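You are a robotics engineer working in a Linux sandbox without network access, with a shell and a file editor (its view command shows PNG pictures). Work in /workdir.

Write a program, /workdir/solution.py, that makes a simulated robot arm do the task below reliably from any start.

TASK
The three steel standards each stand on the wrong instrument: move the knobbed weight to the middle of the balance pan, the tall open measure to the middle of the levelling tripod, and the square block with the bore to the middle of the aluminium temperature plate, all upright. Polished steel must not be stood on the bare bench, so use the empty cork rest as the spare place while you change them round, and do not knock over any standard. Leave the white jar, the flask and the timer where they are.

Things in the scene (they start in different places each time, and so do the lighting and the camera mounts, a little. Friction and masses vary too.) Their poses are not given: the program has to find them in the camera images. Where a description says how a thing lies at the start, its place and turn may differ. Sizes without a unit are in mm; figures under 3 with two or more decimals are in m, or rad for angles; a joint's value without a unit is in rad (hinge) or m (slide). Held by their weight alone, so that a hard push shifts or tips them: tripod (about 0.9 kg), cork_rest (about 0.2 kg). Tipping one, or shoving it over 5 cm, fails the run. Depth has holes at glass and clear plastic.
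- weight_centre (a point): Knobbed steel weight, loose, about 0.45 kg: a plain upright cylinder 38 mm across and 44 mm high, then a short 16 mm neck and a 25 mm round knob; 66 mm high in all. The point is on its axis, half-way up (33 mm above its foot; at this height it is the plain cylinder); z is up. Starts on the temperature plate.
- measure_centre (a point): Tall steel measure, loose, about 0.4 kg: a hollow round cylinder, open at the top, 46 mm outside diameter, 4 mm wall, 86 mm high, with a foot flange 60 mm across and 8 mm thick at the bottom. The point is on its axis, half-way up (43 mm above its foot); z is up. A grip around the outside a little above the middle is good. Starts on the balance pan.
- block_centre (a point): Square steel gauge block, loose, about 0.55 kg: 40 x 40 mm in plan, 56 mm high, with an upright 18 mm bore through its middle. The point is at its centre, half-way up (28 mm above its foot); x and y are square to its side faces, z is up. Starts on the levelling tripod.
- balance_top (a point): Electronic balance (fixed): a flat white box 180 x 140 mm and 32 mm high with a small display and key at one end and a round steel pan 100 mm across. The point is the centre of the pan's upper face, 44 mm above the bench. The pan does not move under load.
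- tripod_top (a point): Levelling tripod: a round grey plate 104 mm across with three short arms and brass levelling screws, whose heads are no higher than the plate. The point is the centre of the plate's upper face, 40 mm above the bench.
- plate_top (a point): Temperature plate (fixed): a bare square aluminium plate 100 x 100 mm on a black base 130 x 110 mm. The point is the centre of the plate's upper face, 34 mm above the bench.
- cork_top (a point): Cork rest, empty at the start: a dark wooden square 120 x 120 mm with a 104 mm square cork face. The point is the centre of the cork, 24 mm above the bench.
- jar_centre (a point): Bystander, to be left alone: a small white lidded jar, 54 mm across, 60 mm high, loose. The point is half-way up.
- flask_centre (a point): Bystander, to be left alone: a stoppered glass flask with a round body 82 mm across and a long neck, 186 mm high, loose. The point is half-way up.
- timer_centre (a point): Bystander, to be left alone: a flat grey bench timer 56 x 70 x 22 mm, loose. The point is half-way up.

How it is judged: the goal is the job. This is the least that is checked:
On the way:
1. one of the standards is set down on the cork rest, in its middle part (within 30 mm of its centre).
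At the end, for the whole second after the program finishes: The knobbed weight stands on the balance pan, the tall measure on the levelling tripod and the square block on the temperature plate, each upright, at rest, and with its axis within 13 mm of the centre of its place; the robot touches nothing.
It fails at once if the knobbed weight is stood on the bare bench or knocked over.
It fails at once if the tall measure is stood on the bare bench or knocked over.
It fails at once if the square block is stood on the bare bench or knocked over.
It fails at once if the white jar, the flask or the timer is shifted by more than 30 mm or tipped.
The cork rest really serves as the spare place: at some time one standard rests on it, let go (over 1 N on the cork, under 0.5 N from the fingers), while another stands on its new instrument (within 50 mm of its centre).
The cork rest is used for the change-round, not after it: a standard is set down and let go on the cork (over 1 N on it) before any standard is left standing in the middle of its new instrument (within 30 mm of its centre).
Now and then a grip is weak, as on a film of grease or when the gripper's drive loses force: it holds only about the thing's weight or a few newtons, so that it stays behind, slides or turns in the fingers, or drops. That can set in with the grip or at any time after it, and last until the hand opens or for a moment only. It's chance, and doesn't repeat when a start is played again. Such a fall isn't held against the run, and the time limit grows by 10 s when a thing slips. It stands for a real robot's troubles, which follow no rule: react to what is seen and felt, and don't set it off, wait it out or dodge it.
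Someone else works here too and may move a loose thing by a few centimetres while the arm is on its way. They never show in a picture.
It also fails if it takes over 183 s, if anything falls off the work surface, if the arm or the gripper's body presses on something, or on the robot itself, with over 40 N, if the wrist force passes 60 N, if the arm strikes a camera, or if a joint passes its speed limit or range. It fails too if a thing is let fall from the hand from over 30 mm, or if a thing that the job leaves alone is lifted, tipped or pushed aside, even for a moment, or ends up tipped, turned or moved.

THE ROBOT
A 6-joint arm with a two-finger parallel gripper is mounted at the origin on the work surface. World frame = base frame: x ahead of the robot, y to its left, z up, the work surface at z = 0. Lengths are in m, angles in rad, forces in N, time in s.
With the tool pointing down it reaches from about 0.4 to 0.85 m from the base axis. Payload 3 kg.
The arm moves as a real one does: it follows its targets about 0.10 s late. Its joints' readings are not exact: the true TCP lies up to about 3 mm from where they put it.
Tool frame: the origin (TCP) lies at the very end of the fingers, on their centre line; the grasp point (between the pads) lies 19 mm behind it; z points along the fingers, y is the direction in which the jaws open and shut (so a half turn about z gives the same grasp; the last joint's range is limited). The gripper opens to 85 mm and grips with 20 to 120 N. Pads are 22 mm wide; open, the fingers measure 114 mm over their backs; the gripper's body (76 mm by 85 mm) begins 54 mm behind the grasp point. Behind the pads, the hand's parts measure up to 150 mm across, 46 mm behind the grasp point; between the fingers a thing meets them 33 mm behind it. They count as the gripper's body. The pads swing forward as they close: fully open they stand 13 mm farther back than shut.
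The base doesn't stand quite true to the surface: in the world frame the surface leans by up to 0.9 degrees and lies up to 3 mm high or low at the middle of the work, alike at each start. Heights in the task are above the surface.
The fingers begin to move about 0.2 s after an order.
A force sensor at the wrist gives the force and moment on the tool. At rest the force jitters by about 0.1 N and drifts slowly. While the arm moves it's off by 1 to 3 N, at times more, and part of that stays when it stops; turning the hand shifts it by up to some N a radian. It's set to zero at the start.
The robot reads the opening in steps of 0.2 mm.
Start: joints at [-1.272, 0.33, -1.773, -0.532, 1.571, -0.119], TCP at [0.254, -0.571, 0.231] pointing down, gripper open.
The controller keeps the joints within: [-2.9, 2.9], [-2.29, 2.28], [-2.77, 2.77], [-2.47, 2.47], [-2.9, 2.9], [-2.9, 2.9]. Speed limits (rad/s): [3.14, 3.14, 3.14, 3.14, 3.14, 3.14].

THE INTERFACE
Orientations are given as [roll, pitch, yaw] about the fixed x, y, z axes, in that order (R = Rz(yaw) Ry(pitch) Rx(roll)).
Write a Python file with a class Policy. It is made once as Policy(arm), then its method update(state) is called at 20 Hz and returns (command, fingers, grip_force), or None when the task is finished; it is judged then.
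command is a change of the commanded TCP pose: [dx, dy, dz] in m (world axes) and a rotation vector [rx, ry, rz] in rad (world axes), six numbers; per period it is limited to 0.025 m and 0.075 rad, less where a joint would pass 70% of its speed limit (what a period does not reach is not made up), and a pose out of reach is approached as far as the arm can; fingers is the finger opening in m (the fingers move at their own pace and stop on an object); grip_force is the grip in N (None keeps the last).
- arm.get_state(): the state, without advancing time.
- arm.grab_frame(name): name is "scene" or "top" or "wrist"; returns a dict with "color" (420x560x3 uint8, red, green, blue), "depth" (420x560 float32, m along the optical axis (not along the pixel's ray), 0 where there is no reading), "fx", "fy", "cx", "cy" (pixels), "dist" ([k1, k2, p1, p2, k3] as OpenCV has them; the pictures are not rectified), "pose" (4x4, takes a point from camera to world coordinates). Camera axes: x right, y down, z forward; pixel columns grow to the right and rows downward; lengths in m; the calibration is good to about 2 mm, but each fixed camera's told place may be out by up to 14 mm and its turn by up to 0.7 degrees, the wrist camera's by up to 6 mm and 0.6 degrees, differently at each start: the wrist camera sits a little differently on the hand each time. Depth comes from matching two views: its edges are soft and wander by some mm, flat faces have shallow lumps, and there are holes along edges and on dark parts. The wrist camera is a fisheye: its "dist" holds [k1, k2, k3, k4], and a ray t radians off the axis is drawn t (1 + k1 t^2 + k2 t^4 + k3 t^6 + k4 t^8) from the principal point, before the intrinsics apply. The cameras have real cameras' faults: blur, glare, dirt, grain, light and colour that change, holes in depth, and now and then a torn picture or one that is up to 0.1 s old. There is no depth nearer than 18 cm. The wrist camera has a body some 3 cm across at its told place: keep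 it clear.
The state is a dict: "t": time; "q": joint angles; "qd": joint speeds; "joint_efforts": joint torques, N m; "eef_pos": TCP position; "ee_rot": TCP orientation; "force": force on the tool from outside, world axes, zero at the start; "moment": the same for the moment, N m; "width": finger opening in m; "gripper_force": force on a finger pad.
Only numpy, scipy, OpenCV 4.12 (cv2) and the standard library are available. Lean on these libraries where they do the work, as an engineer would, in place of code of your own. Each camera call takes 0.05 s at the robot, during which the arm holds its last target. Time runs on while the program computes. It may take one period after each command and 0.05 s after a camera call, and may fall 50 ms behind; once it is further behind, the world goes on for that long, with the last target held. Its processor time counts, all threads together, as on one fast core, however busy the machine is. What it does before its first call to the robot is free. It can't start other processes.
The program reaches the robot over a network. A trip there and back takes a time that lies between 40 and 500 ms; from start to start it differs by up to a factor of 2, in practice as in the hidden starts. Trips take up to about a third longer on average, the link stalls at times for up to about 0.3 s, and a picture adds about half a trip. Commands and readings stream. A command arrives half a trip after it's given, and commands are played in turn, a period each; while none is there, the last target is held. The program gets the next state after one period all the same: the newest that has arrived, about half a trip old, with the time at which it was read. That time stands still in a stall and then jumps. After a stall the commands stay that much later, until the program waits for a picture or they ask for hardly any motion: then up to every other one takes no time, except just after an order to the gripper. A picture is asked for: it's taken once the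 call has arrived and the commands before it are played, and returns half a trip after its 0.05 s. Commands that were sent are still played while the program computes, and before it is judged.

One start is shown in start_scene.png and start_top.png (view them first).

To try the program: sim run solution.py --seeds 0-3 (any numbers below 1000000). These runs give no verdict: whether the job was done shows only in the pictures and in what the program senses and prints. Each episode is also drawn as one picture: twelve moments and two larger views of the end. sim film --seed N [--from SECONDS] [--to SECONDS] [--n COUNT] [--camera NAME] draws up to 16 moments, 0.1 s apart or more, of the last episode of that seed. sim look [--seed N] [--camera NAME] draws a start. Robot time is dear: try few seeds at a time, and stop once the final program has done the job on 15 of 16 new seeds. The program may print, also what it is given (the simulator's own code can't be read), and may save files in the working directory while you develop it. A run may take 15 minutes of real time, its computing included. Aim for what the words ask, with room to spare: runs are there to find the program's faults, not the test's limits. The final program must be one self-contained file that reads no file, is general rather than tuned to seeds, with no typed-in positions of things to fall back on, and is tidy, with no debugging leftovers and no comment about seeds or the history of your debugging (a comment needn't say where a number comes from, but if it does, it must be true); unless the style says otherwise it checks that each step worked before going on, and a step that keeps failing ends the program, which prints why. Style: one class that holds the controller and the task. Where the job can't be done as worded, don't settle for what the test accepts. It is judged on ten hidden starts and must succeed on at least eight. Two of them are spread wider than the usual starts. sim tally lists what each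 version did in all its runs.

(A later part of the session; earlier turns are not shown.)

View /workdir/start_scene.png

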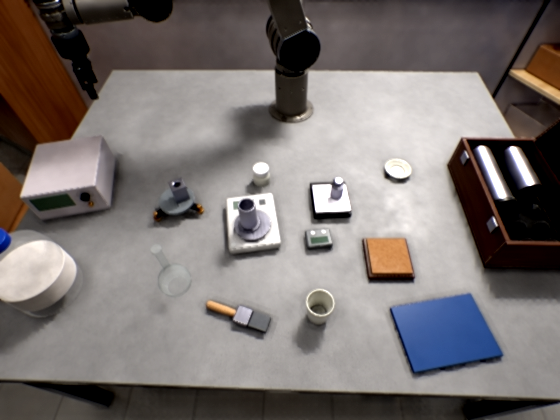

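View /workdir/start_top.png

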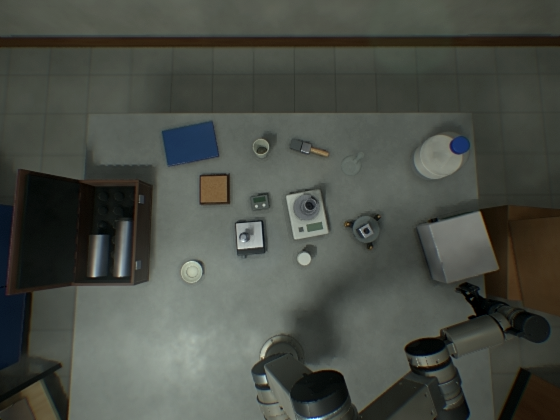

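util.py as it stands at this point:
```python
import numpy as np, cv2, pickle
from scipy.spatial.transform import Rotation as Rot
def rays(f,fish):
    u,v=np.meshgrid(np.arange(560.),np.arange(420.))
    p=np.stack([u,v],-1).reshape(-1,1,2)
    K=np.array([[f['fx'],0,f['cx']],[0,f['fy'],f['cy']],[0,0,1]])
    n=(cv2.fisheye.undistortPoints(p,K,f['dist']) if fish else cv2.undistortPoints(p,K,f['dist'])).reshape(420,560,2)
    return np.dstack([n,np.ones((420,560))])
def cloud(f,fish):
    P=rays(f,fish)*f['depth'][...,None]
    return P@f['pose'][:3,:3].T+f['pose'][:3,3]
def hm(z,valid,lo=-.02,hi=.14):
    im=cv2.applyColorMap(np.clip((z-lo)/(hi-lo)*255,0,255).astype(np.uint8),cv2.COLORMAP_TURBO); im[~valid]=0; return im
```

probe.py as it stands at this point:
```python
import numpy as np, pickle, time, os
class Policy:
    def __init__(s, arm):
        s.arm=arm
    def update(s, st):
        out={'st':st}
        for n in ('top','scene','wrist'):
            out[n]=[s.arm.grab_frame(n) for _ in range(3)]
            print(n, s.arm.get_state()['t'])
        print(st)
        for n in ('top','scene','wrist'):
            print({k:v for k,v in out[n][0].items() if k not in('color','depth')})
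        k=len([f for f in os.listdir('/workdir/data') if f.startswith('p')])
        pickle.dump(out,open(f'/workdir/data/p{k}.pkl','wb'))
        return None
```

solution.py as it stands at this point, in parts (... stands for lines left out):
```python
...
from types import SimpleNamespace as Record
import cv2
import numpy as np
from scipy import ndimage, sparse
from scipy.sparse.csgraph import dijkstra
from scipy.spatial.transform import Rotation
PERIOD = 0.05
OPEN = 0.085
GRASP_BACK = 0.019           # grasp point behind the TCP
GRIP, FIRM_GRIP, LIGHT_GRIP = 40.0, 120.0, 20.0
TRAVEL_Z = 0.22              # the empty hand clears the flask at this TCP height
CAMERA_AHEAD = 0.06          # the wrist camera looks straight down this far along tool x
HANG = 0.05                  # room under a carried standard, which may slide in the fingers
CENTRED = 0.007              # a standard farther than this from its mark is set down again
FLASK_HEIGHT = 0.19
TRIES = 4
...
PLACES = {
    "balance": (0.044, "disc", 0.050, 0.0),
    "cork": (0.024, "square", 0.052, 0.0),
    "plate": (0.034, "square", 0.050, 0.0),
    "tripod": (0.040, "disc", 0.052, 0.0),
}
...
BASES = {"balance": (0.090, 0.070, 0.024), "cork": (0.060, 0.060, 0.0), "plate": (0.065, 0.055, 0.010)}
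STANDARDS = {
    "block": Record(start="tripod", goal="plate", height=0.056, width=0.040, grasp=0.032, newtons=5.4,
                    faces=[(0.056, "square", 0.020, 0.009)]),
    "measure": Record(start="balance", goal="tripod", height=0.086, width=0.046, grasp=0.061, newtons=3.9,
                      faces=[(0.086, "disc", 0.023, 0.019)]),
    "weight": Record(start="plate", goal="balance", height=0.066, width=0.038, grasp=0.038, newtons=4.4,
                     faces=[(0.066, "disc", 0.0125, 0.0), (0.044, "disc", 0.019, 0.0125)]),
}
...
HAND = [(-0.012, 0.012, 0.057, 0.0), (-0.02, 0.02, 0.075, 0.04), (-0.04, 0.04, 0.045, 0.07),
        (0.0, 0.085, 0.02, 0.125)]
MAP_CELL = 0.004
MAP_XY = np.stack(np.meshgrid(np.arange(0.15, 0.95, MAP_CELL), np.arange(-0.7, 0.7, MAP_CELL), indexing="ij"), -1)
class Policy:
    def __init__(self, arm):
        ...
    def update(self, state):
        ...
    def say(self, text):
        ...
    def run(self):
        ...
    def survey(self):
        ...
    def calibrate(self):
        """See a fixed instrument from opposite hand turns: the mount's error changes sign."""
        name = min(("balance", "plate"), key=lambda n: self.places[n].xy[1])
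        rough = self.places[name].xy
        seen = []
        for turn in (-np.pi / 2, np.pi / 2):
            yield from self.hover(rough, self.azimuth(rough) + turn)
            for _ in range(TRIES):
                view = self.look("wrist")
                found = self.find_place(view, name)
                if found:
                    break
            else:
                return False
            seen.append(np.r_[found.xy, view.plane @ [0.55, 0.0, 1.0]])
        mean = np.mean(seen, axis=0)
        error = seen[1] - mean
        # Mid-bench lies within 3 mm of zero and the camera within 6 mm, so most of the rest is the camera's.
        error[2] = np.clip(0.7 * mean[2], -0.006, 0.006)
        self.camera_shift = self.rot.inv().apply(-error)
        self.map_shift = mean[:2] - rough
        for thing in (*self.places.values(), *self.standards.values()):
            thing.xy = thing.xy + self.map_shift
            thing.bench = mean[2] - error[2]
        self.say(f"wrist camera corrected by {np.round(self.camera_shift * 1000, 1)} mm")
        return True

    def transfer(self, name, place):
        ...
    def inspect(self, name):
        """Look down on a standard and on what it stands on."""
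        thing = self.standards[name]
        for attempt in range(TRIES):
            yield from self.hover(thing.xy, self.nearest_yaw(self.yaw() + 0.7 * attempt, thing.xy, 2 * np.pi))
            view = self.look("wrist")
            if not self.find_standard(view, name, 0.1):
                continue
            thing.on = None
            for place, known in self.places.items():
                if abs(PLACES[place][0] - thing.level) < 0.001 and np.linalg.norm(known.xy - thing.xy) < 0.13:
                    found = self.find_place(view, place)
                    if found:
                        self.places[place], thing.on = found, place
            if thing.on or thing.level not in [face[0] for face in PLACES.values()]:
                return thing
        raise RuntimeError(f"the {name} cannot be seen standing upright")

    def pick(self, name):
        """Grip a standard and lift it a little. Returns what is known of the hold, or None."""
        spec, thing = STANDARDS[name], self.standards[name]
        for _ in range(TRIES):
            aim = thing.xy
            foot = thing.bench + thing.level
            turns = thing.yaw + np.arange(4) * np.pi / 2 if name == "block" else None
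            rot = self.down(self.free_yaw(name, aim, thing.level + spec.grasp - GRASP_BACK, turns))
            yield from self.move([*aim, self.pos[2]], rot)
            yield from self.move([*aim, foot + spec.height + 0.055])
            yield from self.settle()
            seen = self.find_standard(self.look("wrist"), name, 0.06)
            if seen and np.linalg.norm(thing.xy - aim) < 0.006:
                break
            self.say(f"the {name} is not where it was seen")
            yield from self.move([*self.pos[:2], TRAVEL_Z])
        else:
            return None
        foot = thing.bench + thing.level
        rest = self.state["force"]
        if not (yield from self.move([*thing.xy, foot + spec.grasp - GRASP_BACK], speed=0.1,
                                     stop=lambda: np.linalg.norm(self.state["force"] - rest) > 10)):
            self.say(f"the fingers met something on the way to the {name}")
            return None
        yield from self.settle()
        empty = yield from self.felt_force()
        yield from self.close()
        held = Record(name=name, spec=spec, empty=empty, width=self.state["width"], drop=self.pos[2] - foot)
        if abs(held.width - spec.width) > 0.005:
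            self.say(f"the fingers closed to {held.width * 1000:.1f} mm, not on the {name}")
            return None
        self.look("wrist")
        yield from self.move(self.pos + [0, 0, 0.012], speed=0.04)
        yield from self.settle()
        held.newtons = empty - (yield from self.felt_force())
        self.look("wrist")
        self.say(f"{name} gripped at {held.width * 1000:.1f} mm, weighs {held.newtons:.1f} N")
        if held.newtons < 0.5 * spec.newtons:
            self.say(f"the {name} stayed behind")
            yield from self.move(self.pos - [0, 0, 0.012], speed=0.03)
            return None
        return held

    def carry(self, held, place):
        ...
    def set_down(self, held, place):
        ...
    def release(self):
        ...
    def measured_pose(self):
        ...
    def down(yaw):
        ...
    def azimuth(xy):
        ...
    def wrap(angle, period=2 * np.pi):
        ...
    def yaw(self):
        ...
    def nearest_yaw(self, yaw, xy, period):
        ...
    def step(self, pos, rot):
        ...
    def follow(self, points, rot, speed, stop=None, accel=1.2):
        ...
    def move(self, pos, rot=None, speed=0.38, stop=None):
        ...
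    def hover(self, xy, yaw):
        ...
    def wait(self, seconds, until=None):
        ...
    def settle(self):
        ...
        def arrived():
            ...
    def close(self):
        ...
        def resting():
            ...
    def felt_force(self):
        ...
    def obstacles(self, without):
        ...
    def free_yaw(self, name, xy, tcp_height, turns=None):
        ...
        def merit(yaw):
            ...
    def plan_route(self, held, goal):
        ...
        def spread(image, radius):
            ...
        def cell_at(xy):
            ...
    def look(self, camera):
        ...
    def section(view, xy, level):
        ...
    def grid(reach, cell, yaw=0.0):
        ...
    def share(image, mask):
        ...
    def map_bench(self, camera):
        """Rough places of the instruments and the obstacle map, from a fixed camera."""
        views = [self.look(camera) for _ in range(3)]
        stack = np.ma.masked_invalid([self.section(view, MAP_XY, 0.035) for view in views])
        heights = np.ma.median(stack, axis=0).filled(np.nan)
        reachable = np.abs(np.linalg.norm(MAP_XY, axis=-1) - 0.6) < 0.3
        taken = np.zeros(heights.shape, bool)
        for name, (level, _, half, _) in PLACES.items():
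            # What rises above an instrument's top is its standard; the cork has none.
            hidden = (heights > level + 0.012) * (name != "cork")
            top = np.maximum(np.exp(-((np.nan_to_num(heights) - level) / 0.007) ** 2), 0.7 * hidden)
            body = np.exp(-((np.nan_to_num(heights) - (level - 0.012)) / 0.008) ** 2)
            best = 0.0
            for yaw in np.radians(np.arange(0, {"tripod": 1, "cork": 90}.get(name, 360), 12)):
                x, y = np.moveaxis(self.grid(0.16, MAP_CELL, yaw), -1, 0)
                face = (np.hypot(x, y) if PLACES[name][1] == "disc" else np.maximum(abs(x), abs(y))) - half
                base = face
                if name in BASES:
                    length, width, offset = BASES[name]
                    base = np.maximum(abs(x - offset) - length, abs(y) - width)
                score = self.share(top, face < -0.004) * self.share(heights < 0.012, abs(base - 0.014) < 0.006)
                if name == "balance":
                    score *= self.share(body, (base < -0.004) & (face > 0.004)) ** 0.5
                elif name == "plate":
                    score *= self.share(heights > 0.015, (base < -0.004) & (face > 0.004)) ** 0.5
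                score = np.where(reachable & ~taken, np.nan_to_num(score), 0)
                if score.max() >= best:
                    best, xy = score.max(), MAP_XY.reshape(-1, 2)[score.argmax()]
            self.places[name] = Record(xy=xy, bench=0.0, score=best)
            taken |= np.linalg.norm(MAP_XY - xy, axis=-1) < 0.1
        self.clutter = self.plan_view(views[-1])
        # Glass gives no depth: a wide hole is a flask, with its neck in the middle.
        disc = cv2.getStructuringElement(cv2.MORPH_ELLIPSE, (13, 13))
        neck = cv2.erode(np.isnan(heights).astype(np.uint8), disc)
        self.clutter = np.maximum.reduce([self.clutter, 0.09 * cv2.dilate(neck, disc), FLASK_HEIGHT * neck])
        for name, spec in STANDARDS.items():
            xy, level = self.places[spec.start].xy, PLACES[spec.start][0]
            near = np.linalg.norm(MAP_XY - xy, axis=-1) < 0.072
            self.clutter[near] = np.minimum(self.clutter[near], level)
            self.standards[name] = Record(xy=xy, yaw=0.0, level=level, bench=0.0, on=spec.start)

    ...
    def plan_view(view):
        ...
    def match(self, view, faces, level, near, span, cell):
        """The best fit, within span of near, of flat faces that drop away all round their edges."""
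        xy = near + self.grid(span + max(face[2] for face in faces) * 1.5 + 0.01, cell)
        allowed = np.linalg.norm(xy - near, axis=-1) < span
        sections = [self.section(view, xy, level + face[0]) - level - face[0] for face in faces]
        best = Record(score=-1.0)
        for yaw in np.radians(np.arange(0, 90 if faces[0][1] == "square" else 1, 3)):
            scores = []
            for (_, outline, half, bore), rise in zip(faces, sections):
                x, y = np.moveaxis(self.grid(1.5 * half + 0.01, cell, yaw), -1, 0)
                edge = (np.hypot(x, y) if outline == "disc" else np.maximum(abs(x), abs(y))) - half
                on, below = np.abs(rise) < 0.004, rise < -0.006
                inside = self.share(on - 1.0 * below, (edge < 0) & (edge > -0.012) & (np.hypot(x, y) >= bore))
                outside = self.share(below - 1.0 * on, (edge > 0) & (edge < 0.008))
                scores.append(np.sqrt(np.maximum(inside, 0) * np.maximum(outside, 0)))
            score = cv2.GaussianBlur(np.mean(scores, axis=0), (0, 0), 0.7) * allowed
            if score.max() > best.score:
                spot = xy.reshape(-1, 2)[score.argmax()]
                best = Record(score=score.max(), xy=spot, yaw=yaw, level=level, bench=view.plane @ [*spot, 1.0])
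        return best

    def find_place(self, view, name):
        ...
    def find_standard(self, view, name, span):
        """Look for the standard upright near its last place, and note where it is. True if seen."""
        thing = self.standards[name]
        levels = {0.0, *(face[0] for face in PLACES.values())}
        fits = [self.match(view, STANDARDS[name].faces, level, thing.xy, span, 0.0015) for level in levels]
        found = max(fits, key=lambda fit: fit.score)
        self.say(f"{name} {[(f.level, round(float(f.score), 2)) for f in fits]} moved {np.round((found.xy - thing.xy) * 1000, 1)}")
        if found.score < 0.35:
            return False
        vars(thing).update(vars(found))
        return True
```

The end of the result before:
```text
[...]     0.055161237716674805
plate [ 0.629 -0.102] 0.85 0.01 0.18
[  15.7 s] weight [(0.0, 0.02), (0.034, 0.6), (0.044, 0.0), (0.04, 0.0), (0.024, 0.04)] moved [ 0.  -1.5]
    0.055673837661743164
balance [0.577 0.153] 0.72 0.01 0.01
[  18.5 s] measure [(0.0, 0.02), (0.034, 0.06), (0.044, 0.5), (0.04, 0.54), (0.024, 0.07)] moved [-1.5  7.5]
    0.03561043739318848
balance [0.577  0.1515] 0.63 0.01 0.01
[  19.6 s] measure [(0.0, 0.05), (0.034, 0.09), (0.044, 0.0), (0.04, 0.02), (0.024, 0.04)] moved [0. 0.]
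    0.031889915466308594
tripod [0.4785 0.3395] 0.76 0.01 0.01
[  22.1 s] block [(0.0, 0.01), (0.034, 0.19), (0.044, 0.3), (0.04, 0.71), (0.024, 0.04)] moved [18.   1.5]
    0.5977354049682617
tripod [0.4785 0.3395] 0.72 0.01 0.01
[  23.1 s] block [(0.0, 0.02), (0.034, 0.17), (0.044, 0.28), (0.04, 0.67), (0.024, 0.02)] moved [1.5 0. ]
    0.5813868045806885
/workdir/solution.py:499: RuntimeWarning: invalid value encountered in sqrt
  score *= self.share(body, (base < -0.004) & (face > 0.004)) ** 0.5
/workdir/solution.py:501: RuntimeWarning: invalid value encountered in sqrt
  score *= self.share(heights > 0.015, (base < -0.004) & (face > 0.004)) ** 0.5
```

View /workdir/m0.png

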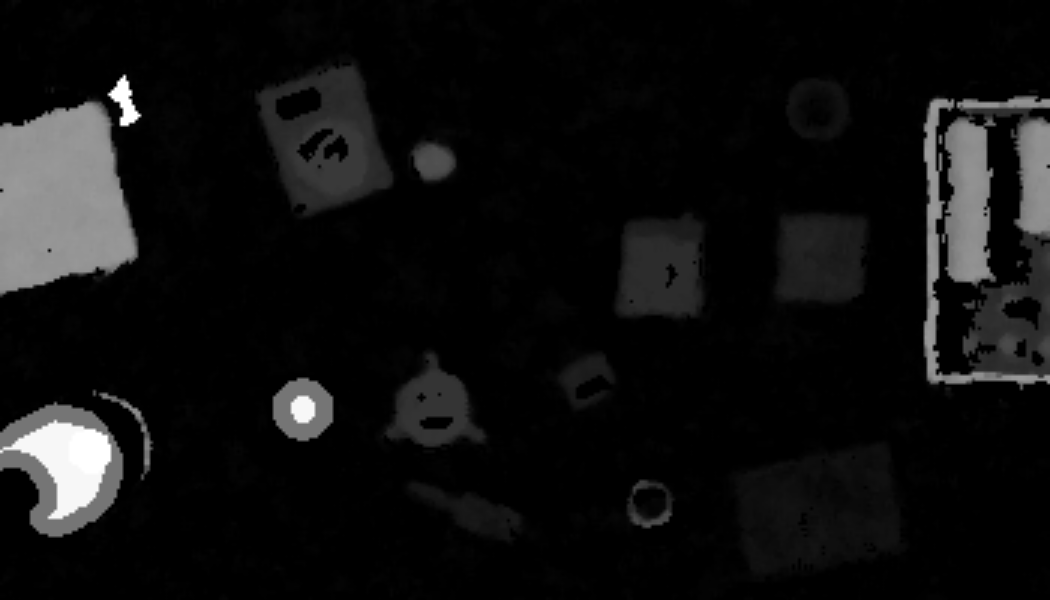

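```bash
cd /workdir; python3 - <<'E'
s=open('solution.py').read()
def rep(a,b):
    global s
    assert s.count(a)==1,a
    s=s.replace(a,b)
rep('''        name = min(("balance", "plate"), key=lambda n: self.places[n].xy[1])
''','''        name = "plate"
''')
rep('''            for place, known in self.places.items():
                if abs(PLACES[place][0] - thing.level) < 0.001 and np.linalg.norm(known.xy - thing.xy) < 0.13:
                    found = self.find_place(view, place)
                    if found:
                        self.places[place], thing.on = found, place
''','''            for place, known in self.places.items():
                if abs(PLACES[place][0] - thing.level) < 0.005 and np.linalg.norm(known.xy - thing.xy) < 0.13:
                    found = self.find_place(view, place)
                    if found and np.linalg.norm(found.xy - thing.xy) < 0.07:
                        self.places[place], thing.on, thing.level = found, place, PLACES[place][0]
''')
rep('''        levels = {0.0, *(face[0] for face in PLACES.values())}
''','''        levels = [0.0] + [PLACES[place][0] for place, known in self.places.items()
                          if np.linalg.norm(known.xy - thing.xy) < span + 0.06]
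''')
rep('''            seen = self.find_standard(self.look("wrist"), name, 0.06)
''','''            level = thing.level
            seen = self.find_standard(self.look("wrist"), name, 0.06)
            thing.level = level
''')
rep('''                spot = xy.reshape(-1, 2)[score.argmax()]
''','''                peak = np.maximum(score - 0.9 * score.max(), 0) + 1e-9
                peak *= np.linalg.norm(xy - xy.reshape(-1, 2)[score.argmax()], axis=-1) < 0.006
                spot = np.average(xy.reshape(-1, 2), axis=0, weights=peak.ravel())
''')
rep('''score *= self.share(body, (base < -0.004) & (face > 0.004)) ** 0.5''','''score *= np.abs(self.share(body, (base < -0.004) & (face > 0.004))) ** 0.5''')
rep('''score *= self.share(heights > 0.015, (base < -0.004) & (face > 0.004)) ** 0.5''','''score *= np.abs(self.share(heights > 0.015, (base < -0.004) & (face > 0.004))) ** 0.5''')
rep('''        self.clutter = self.plan_view(views[-1])
''','''        self.clutter = self.plan_view(views[-1])
        self.clutter[(np.linalg.norm(MAP_XY - self.pos[:2], axis=-1) < 0.15) & (self.clutter > self.pos[2] - 0.03)] = 0
''')
open('solution.py','w').write(s)
E
cat > tail.py <<'E'

import pickle, os
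_P = Policy
class _Arm:
    def __init__(s, arm, pol): s.a=arm; s.p=pol
    def get_state(s): return s.a.get_state()
    def grab_frame(s, n):
        f=s.a.grab_frame(n); s.p._fr.append((n,f,s.p.state,s.p.pos,s.p.rot,s.p.camera_shift.copy())); return f
class Policy(_P):
    def __init__(s, arm):
        s._fr=[]; s._log=[]; s._said=[]
        super().__init__(_Arm(arm,s))
        s._k=len([f for f in os.listdir('/workdir/data') if f.startswith('r')])
        while True:
            try: os.mkdir(f'/workdir/data/r{s._k}'); break
            except FileExistsError: s._k+=1
        print('LOG',s._k); s._n=0
        s._f=open(f'/workdir/data/r{s._k}/log.pkl','wb')
    def update(s, st):
        r=super().update(st)
        pickle.dump(('s',st,s.pos,s.fingers,s.grip),s._f)
        for f in s._fr: pickle.dump(('f',)+f,s._f)
        s._fr=[]; s._f.flush()
        return r
E
cat > dev.sh <<'E'
cat solution.py tail.py > dev.py; sim run dev.py --seeds $1
E
sh dev.sh 1-1
```

```text
seed 1: ran (102.37 s, 3.09 s of it while the program computed)
  peaks (forces smoothed over 0.04 s; joint_speed as a share of its limit): {'wrist_N': 18.29, 'joint_speed': 0.46}
  printed:
    LOG 0
    [   9.4 s] wrist camera corrected by [3.3 5.4 1.3] mm
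    [  11.6 s] block [(0.0, 0.03), (0.04, 0.72)] moved [-12.    6.8]
    [  14.9 s] block [(0.0, 0.08), (0.04, 0.68)] moved [ 0.9 -0.8]
    [  19.4 s] block gripped at 40.0 mm, weighs 5.0 N
    [  24.3 s] dest [-4.2  2.9] 0.4699999988079071 clear 0.090
    [  30.0 s] touch at 0.6 cmd -1.9
    [  33.1 s] block [(0.0, 0.02), (0.024, 0.75)] moved [-1.5  2.5]
    [  33.1 s] block stands on the cork, 0.5 mm from its centre
    [  36.8 s] measure [(0.0, 0.05), (0.044, 0.53)] moved [0.2 3. ]
    [  38.8 s] measure [(0.0, 0.21), (0.044, 0.57)] moved [-0. -2.]
    [  43.2 s] measure gripped at 45.5 mm, weighs 4.6 N
    [  46.4 s] dest [ 1.8 -1.3] 0.4699999988079071 clear 0.094
    [  51.6 s] touch at 1.1 cmd -1.1
    [  54.4 s] measure [(0.0, 0.05), (0.04, 0.55)] moved [0.3 1.5]
    [  54.4 s] measure stands on the tripod, 1.6 mm from its centre
    [  56.3 s] weight [(0.0, 0.02), (0.034, 0.64)] moved [-3.2 -5.6]
    [  58.7 s] weight [(0.0, 0.07), (0.034, 0.63)] moved [ 0.4 -1.5]
    [  63.2 s] weight gripped at 36.7 mm, weighs 5.1 N
    [  67.1 s] dest [-0.5 -1.7] 0.5600000023841858 clear 0.094
    [  71.8 s] touch at 0.8 cmd -1.1
    [  74.7 s] weight [(0.0, 0.09), (0.044, 0.64)] moved [1.  0.3]
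    [  74.7 s] weight stands on the balance, 1.2 mm from its centre
    [  77.9 s] block [(0.0, 0.02), (0.024, 0.73)] moved [ 1.3 -0.5]
    [  80.5 s] block [(0.0, 0.16), (0.024, 0.69)] moved [ 0.4 -2.2]
    [  85.2 s] block gripped at 39.6 mm, weighs 5.0 N
    [  87.9 s] dest [ 1.4 -1.3] 0.4300000071525574 clear 0.084
    [  92.7 s] touch at 0.8 cmd -1.1
    [  95.7 s] block [(0.0, 0.01), (0.034, 0.74)] moved [-0.6  1.1]
    [  95.7 s] block stands on the plate, 1.0 mm from its centre
    [  98.6 s] weight [(0.0, 0.08), (0.044, 0.63)] moved [-0.3  0.3]
    [  98.6 s] weight stands on the balance, 1.4 mm from its centre
    [ 100.7 s] measure [(0.0, 0.06), (0.04, 0.5)] moved [-0.9  0.2]
    [ 100.7 s] measure stands on the tripod, 1.5 mm from its centre
    [ 100.7 s] done
seed 1 drawn, picture: /workdir/pics/film_5_1.png
1 run
```

View /workdir/pics/film_5_1.png

```bash
cd /workdir; cat > lg.py <<'E'
from util import *
import sys
def load(k):
    S=[];F=[]
    with open(f'data/r{k}/log.pkl','rb') as f:
        while True:
            try:r=pickle.load(f)
            except Exception:break
            (S if r[0]=='s' else F).append(r[1:])
    return S,F
def trace(k,a,b,step=1):
    S,F=load(k)
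    for st,p,w,g in [s for s in S if a<=s[0]['t']<=b][::step]:
        print(f"{st['t']:.2f} xy {st['eef_pos'][:2].round(3)} z {st['eef_pos'][2]*1000:.1f} cmd {p[2]*1000:.1f} F {st['force'].round(1)} M {st['moment'].round(2)} w {st['width']*1000:.1f} pad {st['gripper_force']:.1f} ({w},{g})")
def sheet(k,a,b,out='m.png',crop=(100,370,160,400)):
    S,F=load(k);r=[]
    for n,f,st,*_ in F:
        if n=='wrist' and a<=st['t']<=b:
            P=cloud(f,True);y0,y1,x0,x1=crop
            im=np.vstack([f['color'][y0:y1,x0:x1,::-1],hm(P[...,2],f['depth']>0)[y0:y1,x0:x1]]).copy()
            im=cv2.resize(im,None,fx=320/im.shape[1],fy=320/im.shape[1]);cv2.putText(im,f"{st['t']:.1f}",(5,20),0,.7,(0,255,255),2);r.append(im)
    r=r[:12];r+=[r[0]*0]*(-len(r)%6)
    cv2.imwrite(out,np.vstack([np.hstack(r[i:i+6]) for i in range(0,len(r),6)]))
E
python3 -c "
from lg import *
trace(0,16,25,4);trace(0,29.2,31.2)
S,F=load(0)
import lg
sheet(0,38,68)"
```

View /workdir/m.png

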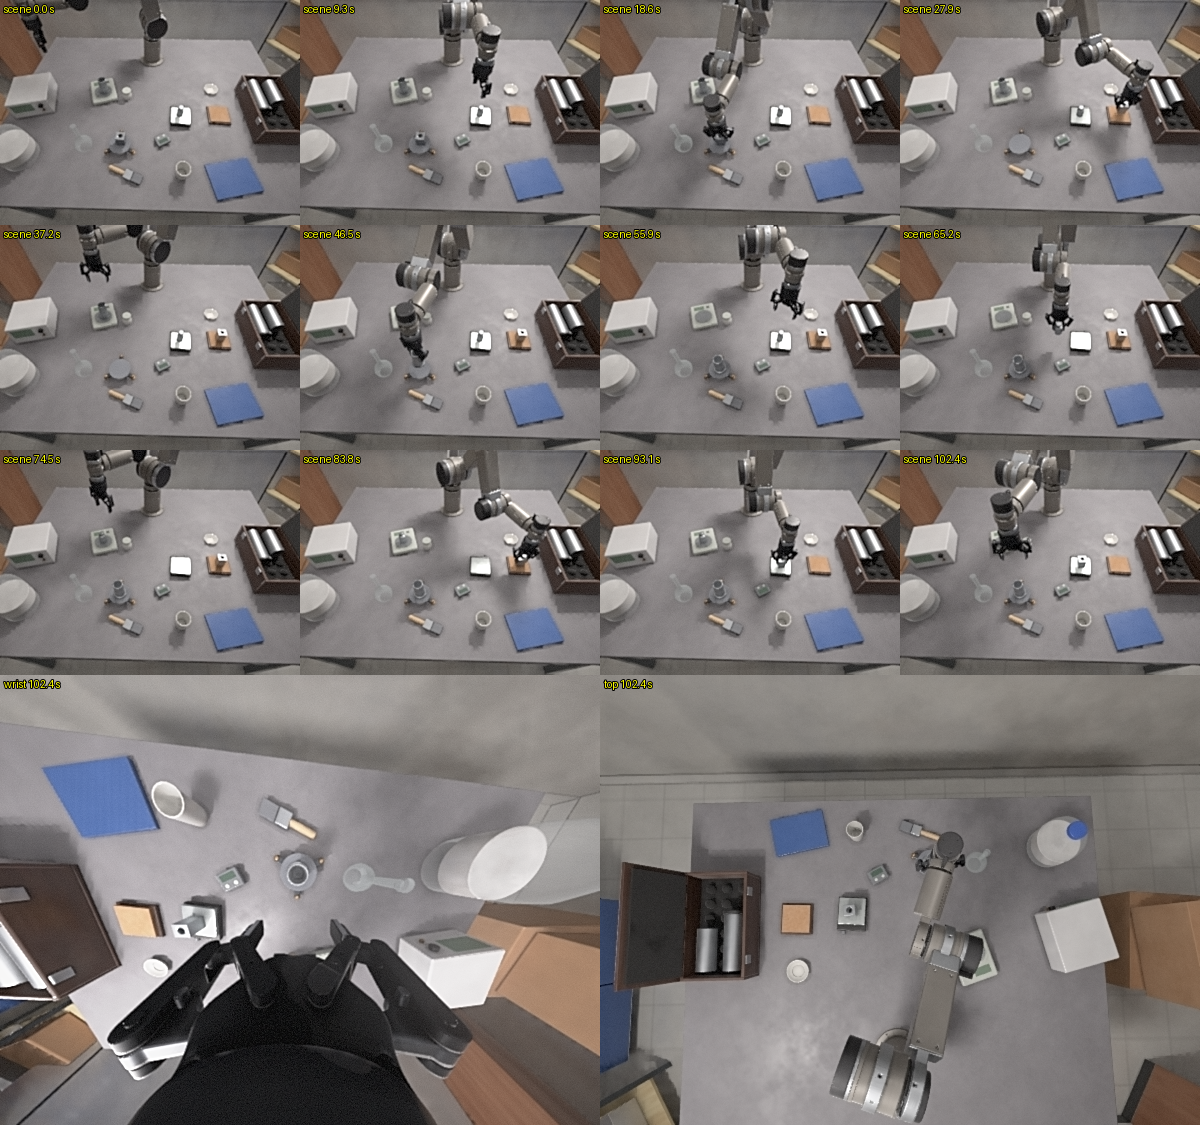

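```text
16.01 xy [ 0.694 -0.132] z 128.2 cmd 98.8 F [0.5 0.4 0.4] M [0.01 0.   0.01] w 85.1 pad 0.0 (0.085,40.0)
16.21 xy [ 0.694 -0.132] z 109.5 cmd 80.1 F [ 0.   1.1 -0.1] M [0.02 0.   0.  ] w 85.1 pad 0.0 (0.085,40.0)
16.41 xy [ 0.694 -0.132] z 90.1 cmd 64.9 F [ 0.6  1.  -0.1] M [ 0.   -0.01  0.02] w 85.1 pad 0.0 (0.085,40.0)
16.61 xy [ 0.694 -0.132] z 72.8 cmd 55.9 F [ 0.6  0.9 -0.1] M [0.01 0.   0.01] w 85.1 pad 0.0 (0.085,40.0)
16.81 xy [ 0.695 -0.133] z 60.3 cmd 54.7 F [ 0.2  1.1 -0.2] M [ 0.01 -0.01  0.02] w 85.1 pad 0.0 (0.085,40.0)
17.01 xy [ 0.695 -0.133] z 55.3 cmd 54.7 F [ 0.3  0.9 -0. ] M [0.   0.01 0.01] w 85.1 pad 0.0 (0.085,40.0)
17.20 xy [ 0.695 -0.133] z 55.2 cmd 54.7 F [0.4 0.9 0.1] M [0.01 0.01 0.03] w 85.1 pad 0.0 (0.0,40.0)
17.41 xy [ 0.695 -0.133] z 55.2 cmd 54.7 F [ 0.2  1.  -0. ] M [0.01 0.01 0.02] w 85.1 pad 0.0 (0.0,40.0)
17.60 xy [ 0.695 -0.133] z 55.2 cmd 54.7 F [0.4 0.9 0.2] M [ 0.01 -0.    0.01] w 79.4 pad 0.0 (0.0,40.0)
17.81 xy [ 0.695 -0.133] z 55.2 cmd 54.7 F [0.3 1.  0.2] M [ 0.01 -0.01  0.01] w 49.8 pad 0.0 (0.0,40.0)
17.98 xy [ 0.695 -0.133] z 55.5 cmd 54.7 F [-1.5  0.9  7.3] M [0.2  0.36 0.04] w 40.0 pad 40.6 (0.0,40.0)
18.44 xy [ 0.695 -0.133] z 55.4 cmd 57.3 F [-1.5  0.9  7.5] M [0.17 0.37 0.05] w 40.0 pad 40.6 (0.0,40.0)
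18.66 xy [ 0.695 -0.133] z 55.5 cmd 64.1 F [-1.5  0.9  7.4] M [0.18 0.37 0.03] w 40.0 pad 40.6 (0.0,40.0)
18.86 xy [ 0.694 -0.132] z 56.6 cmd 66.7 F [ 0.1  1.  -5.2] M [0.02 0.01 0.03] w 40.0 pad 40.2 (0.0,40.0)
19.03 xy [ 0.694 -0.132] z 63.7 cmd 66.7 F [ 0.2  0.8 -4.4] M [ 0.01 -0.01  0.02] w 40.0 pad 40.2 (0.0,40.0)
19.26 xy [ 0.694 -0.132] z 66.0 cmd 66.7 F [ 0.5  0.6 -4.9] M [ 0.02 -0.02  0.01] w 40.0 pad 40.2 (0.0,40.0)
19.74 xy [ 0.694 -0.133] z 66.6 cmd 74.6 F [ 0.4  0.7 -4.8] M [ 0.02 -0.02  0.01] w 40.0 pad 40.2 (0.0,40.0)
19.94 xy [ 0.694 -0.133] z 68.5 cmd 95.6 F [ 0.5  0.8 -5.8] M [ 0.01 -0.02  0.02] w 40.0 pad 40.3 (0.0,40.0)
20.13 xy [ 0.693 -0.133] z 84.8 cmd 103.6 F [-0.   1.5 -4.5] M [ 0.02 -0.02  0.02] w 40.0 pad 40.2 (0.0,40.0)
20.34 xy [ 0.694 -0.134] z 103.1 cmd 103.6 F [ 0.7  1.2 -4.1] M [ 0.03 -0.01  0.02] w 40.0 pad 40.3 (0.0,40.0)
20.54 xy [ 0.693 -0.133] z 106.4 cmd 103.6 F [ 1.9  0.8 -3.3] M [-0.02 -0.12  0.02] w 40.0 pad 40.2 (0.0,40.0)
20.73 xy [ 0.681 -0.128] z 104.6 cmd 103.6 F [ 0.7  0.4 -4.5] M [ 0.01 -0.04  0.02] w 40.0 pad 40.3 (0.0,40.0)
20.94 xy [ 0.662 -0.112] z 104.5 cmd 103.6 F [ 0.7  0.8 -5. ] M [ 0.   -0.05  0.03] w 40.0 pad 40.3 (0.0,40.0)
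21.14 xy [ 0.638 -0.093] z 104.5 cmd 103.6 F [ 0.8  1.1 -5.6] M [ 0.01 -0.03  0.02] w 40.0 pad 40.3 (0.0,40.0)
21.34 xy [ 0.606 -0.073] z 104.5 cmd 103.6 F [ 1.1  1.3 -4.8] M [ 0.05 -0.05  0.02] w 40.0 pad 40.3 (0.0,40.0)
21.53 xy [ 0.567 -0.059] z 104.5 cmd 103.6 F [ 0.1  1.4 -4.3] M [ 0.02 -0.04  0.02] w 40.0 pad 40.3 (0.0,40.0)
21.74 xy [ 0.52  -0.042] z 104.5 cmd 103.6 F [ 0.2 -0.4 -4.2] M [-0.06  0.    0.04] w 40.0 pad 40.3 (0.0,40.0)
21.94 xy [ 0.478 -0.011] z 104.6 cmd 103.6 F [ 0.7  0.7 -5.3] M [0.01 0.   0.03] w 40.0 pad 40.3 (0.0,40.0)
22.14 xy [0.44  0.027] z 104.6 cmd 103.6 F [ 0.9  1.4 -5.3] M [-0.    0.01  0.02] w 40.0 pad 40.3 (0.0,40.0)
22.32 xy [0.409 0.067] z 104.6 cmd 103.6 F [ 0.4  0.6 -5. ] M [-0.01  0.03  0.02] w 40.0 pad 40.3 (0.0,40.0)
22.54 xy [0.384 0.121] z 104.6 cmd 103.6 F [ 0.4  0.9 -4.9] M [0.02 0.02 0.02] w 40.0 pad 40.3 (0.0,40.0)
22.73 xy [0.372 0.171] z 106.9 cmd 103.6 F [ 0.3  0.  -3.5] M [0.03 0.02 0.01] w 40.0 pad 40.2 (0.0,40.0)
22.93 xy [0.378 0.221] z 107.7 cmd 103.6 F [ 0.1  2.  -3.8] M [0.06 0.11 0.01] w 40.0 pad 40.2 (0.0,40.0)
23.14 xy [0.403 0.264] z 108.0 cmd 103.6 F [ 0.2  1.2 -5.4] M [0.06 0.03 0.01] w 40.0 pad 40.2 (0.0,40.0)
23.34 xy [0.432 0.296] z 108.3 cmd 103.6 F [-0.5  1.1 -4.6] M [ 0.03 -0.01  0.02] w 40.0 pad 40.2 (0.0,40.0)
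23.53 xy [0.458 0.321] z 108.5 cmd 103.6 F [ 0.7  1.1 -5.1] M [ 0.04 -0.01  0.02] w 40.0 pad 40.2 (0.0,40.0)
23.74 xy [0.48  0.344] z 108.7 cmd 103.6 F [ 0.4  0.8 -4.8] M [ 0.05 -0.    0.02] w 40.0 pad 40.2 (0.0,40.0)
23.94 xy [0.496 0.359] z 108.8 cmd 103.6 F [ 1.1  1.5 -4.8] M [ 0.05 -0.03  0.03] w 40.0 pad 40.2 (0.0,40.0)
24.13 xy [0.504 0.369] z 106.9 cmd 103.6 F [ 0.3  1.5 -4.4] M [ 0.06 -0.03  0.02] w 40.0 pad 40.3 (0.0,40.0)
24.33 xy [0.506 0.372] z 105.0 cmd 103.6 F [ 0.4  1.  -4.6] M [ 0.03 -0.01  0.02] w 40.0 pad 40.2 (0.0,40.0)
24.94 xy [0.506 0.373] z 104.2 cmd 102.4 F [ 0.5  1.  -4.7] M [-0.   -0.01  0.03] w 40.0 pad 40.2 (0.0,40.0)
29.21 xy [0.501 0.376] z 49.1 cmd 44.0 F [ 0.6  1.3 -5. ] M [ 0.01 -0.    0.03] w 40.0 pad 40.2 (0.0,20.0)
29.24 xy [0.501 0.376] z 48.6 cmd 43.7 F [ 0.5  1.6 -4.9] M [ 0.04 -0.    0.02] w 40.0 pad 40.2 (0.0,20.0)
29.30 xy [0.501 0.376] z 47.8 cmd 43.5 F [ 0.3  1.2 -4.8] M [ 0.03 -0.    0.03] w 40.0 pad 40.2 (0.0,20.0)
29.36 xy [0.501 0.376] z 47.0 cmd 43.2 F [ 0.5  1.1 -4.6] M [ 0.01 -0.02  0.02] w 40.0 pad 40.2 (0.0,20.0)
29.39 xy [0.501 0.376] z 46.5 cmd 43.0 F [ 0.5  1.3 -4.5] M [ 0.02 -0.01  0.01] w 40.0 pad 40.2 (0.0,20.0)
29.43 xy [0.501 0.376] z 45.9 cmd 42.7 F [ 0.5  1.2 -4.7] M [ 0.03 -0.    0.02] w 40.0 pad 40.2 (0.0,20.0)
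29.49 xy [0.501 0.376] z 45.2 cmd 42.5 F [ 0.5  1.1 -4.7] M [ 0.02 -0.01  0.01] w 40.0 pad 40.2 (0.0,20.0)
29.56 xy [0.501 0.376] z 44.7 cmd 42.2 F [ 0.9  1.2 -4.5] M [ 0.01 -0.01  0.03] w 40.0 pad 40.2 (0.0,20.0)
29.61 xy [0.501 0.376] z 44.4 cmd 42.0 F [ 0.7  1.1 -4.4] M [ 0.03 -0.01  0.02] w 40.0 pad 40.2 (0.0,20.0)
29.66 xy [0.501 0.376] z 44.2 cmd 41.7 F [ 0.8  1.1 -4.5] M [ 0.03 -0.01  0.03] w 40.0 pad 40.2 (0.0,20.0)
29.68 xy [0.501 0.376] z 44.1 cmd 41.5 F [ 0.7  1.2 -4.6] M [ 0.02 -0.01  0.03] w 40.0 pad 40.2 (0.0,20.0)
29.75 xy [0.501 0.376] z 43.8 cmd 41.2 F [ 0.6  1.  -4.4] M [ 0.02 -0.    0.  ] w 40.0 pad 40.2 (0.0,20.0)
29.81 xy [0.501 0.376] z 43.4 cmd 41.0 F [ 0.3  1.  -4.6] M [ 0.01 -0.    0.02] w 40.0 pad 40.2 (0.0,20.0)
29.84 xy [0.501 0.376] z 43.3 cmd 40.7 F [ 0.5  0.9 -4.6] M [0.03 0.   0.02] w 40.0 pad 40.2 (0.0,20.0)
29.91 xy [0.501 0.376] z 42.9 cmd 40.5 F [ 0.6  1.  -4.6] M [ 0.03 -0.    0.01] w 40.0 pad 40.2 (0.0,20.0)
29.95 xy [0.501 0.376] z 42.8 cmd 40.2 F [ 0.7  0.7 -2.2] M [-0.03  0.03  0.03] w 40.0 pad 40.5 (0.0,20.0)
30.00 xy [0.501 0.376] z 42.7 cmd 42.7 F [-0.9 -0.2  1. ] M [-0.18  0.35  0.05] w 40.0 pad 40.8 (0.0,20.0)
30.05 xy [0.501 0.376] z 42.7 cmd 42.7 F [-2.2 -1.1  5.1] M [-0.27  0.61  0.04] w 40.0 pad 41.1 (0.0,20.0)
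30.11 xy [0.502 0.376] z 42.6 cmd 42.7 F [-3.  -1.3  9.2] M [-0.29  0.75  0.05] w 40.0 pad 41.6 (0.0,20.0)
30.16 xy [0.502 0.376] z 42.6 cmd 42.7 F [-3.7 -1.7 11.7] M [-0.37  0.91  0.04] w 40.0 pad 42.0 (0.0,20.0)
30.21 xy [0.502 0.376] z 42.6 cmd 42.7 F [-4.1 -1.9 14.3] M [-0.41  1.02  0.04] w 40.0 pad 42.3 (0.0,20.0)
30.26 xy [0.502 0.376] z 42.6 cmd 42.7 F [-4.8 -2.3 17.2] M [-0.47  1.16  0.03] w 40.0 pad 42.7 (0.0,20.0)
30.30 xy [0.502 0.376] z 42.6 cmd 42.7 F [-4.8 -2.2 18.3] M [-0.46  1.22  0.02] w 40.0 pad 42.9 (0.0,20.0)
30.34 xy [0.502 0.376] z 42.6 cmd 42.7 F [-4.6 -1.8 16.9] M [-0.41  1.15  0.02] w 40.0 pad 42.9 (0.085,40.0)
30.41 xy [0.502 0.376] z 42.6 cmd 42.7 F [-4.6 -1.9 17.1] M [-0.4   1.16  0.03] w 40.0 pad 42.9 (0.085,40.0)
30.46 xy [0.502 0.376] z 42.6 cmd 42.7 F [-4.6 -1.9 17. ] M [-0.42  1.14  0.04] w 40.0 pad 42.9 (0.085,40.0)
30.50 xy [0.502 0.376] z 42.6 cmd 42.7 F [-4.6 -1.9 17.1] M [-0.41  1.14  0.03] w 40.0 pad 42.9 (0.085,40.0)
30.55 xy [0.502 0.376] z 42.6 cmd 42.7 F [-4.5 -1.9 17.1] M [-0.41  1.15  0.03] w 40.0 pad 42.9 (0.085,40.0)
30.60 xy [0.502 0.376] z 42.6 cmd 42.7 F [-4.5 -1.8 17. ] M [-0.4   1.15  0.03] w 40.0 pad 42.9 (0.085,40.0)
30.65 xy [0.502 0.376] z 42.6 cmd 42.7 F [-4.4 -1.9 17.2] M [-0.41  1.14  0.03] w 40.0 pad 42.9 (0.085,40.0)
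30.71 xy [0.502 0.376] z 42.6 cmd 42.7 F [-4.5 -1.9 17.1] M [-0.41  1.13  0.02] w 40.0 pad 42.9 (0.085,40.0)
30.75 xy [0.502 0.376] z 42.5 cmd 42.7 F [0.6 1.4 1.3] M [ 0.03 -0.03  0.02] w 44.7 pad 0.0 (0.085,40.0)
30.81 xy [0.502 0.376] z 42.5 cmd 42.7 F [0.2 1.1 0.4] M [0.02 0.01 0.03] w 53.1 pad 0.0 (0.085,40.0)
30.85 xy [0.502 0.376] z 42.5 cmd 42.7 F [0.3 1.1 0.3] M [0.   0.01 0.03] w 59.2 pad 0.0 (0.085,40.0)
30.91 xy [0.502 0.376] z 42.1 cmd 42.7 F [ 0.7  1.  -0.1] M [0.   0.   0.03] w 67.6 pad 0.0 (0.085,40.0)
30.95 xy [0.501 0.376] z 41.8 cmd 42.7 F [ 0.6  0.9 -0.1] M [0.02 0.01 0.02] w 73.3 pad 0.0 (0.085,40.0)
30.99 xy [0.501 0.376] z 41.6 cmd 42.7 F [0.7 0.8 0.1] M [0.02 0.01 0.02] w 79.0 pad 0.0 (0.085,40.0)
31.05 xy [0.501 0.376] z 41.3 cmd 43.8 F [0.4 1.1 0.1] M [0.02 0.02 0.03] w 84.7 pad 0.0 (0.085,40.0)
31.11 xy [0.501 0.376] z 41.2 cmd 46.8 F [ 0.5  1.1 -0.1] M [ 0.01 -0.01  0.03] w 85.1 pad 0.0 (0.085,40.0)
31.13 xy [0.501 0.376] z 41.1 cmd 51.7 F [0.5 1.1 0.1] M [0.02 0.01 0.02] w 85.1 pad 0.0 (0.085,40.0)
```

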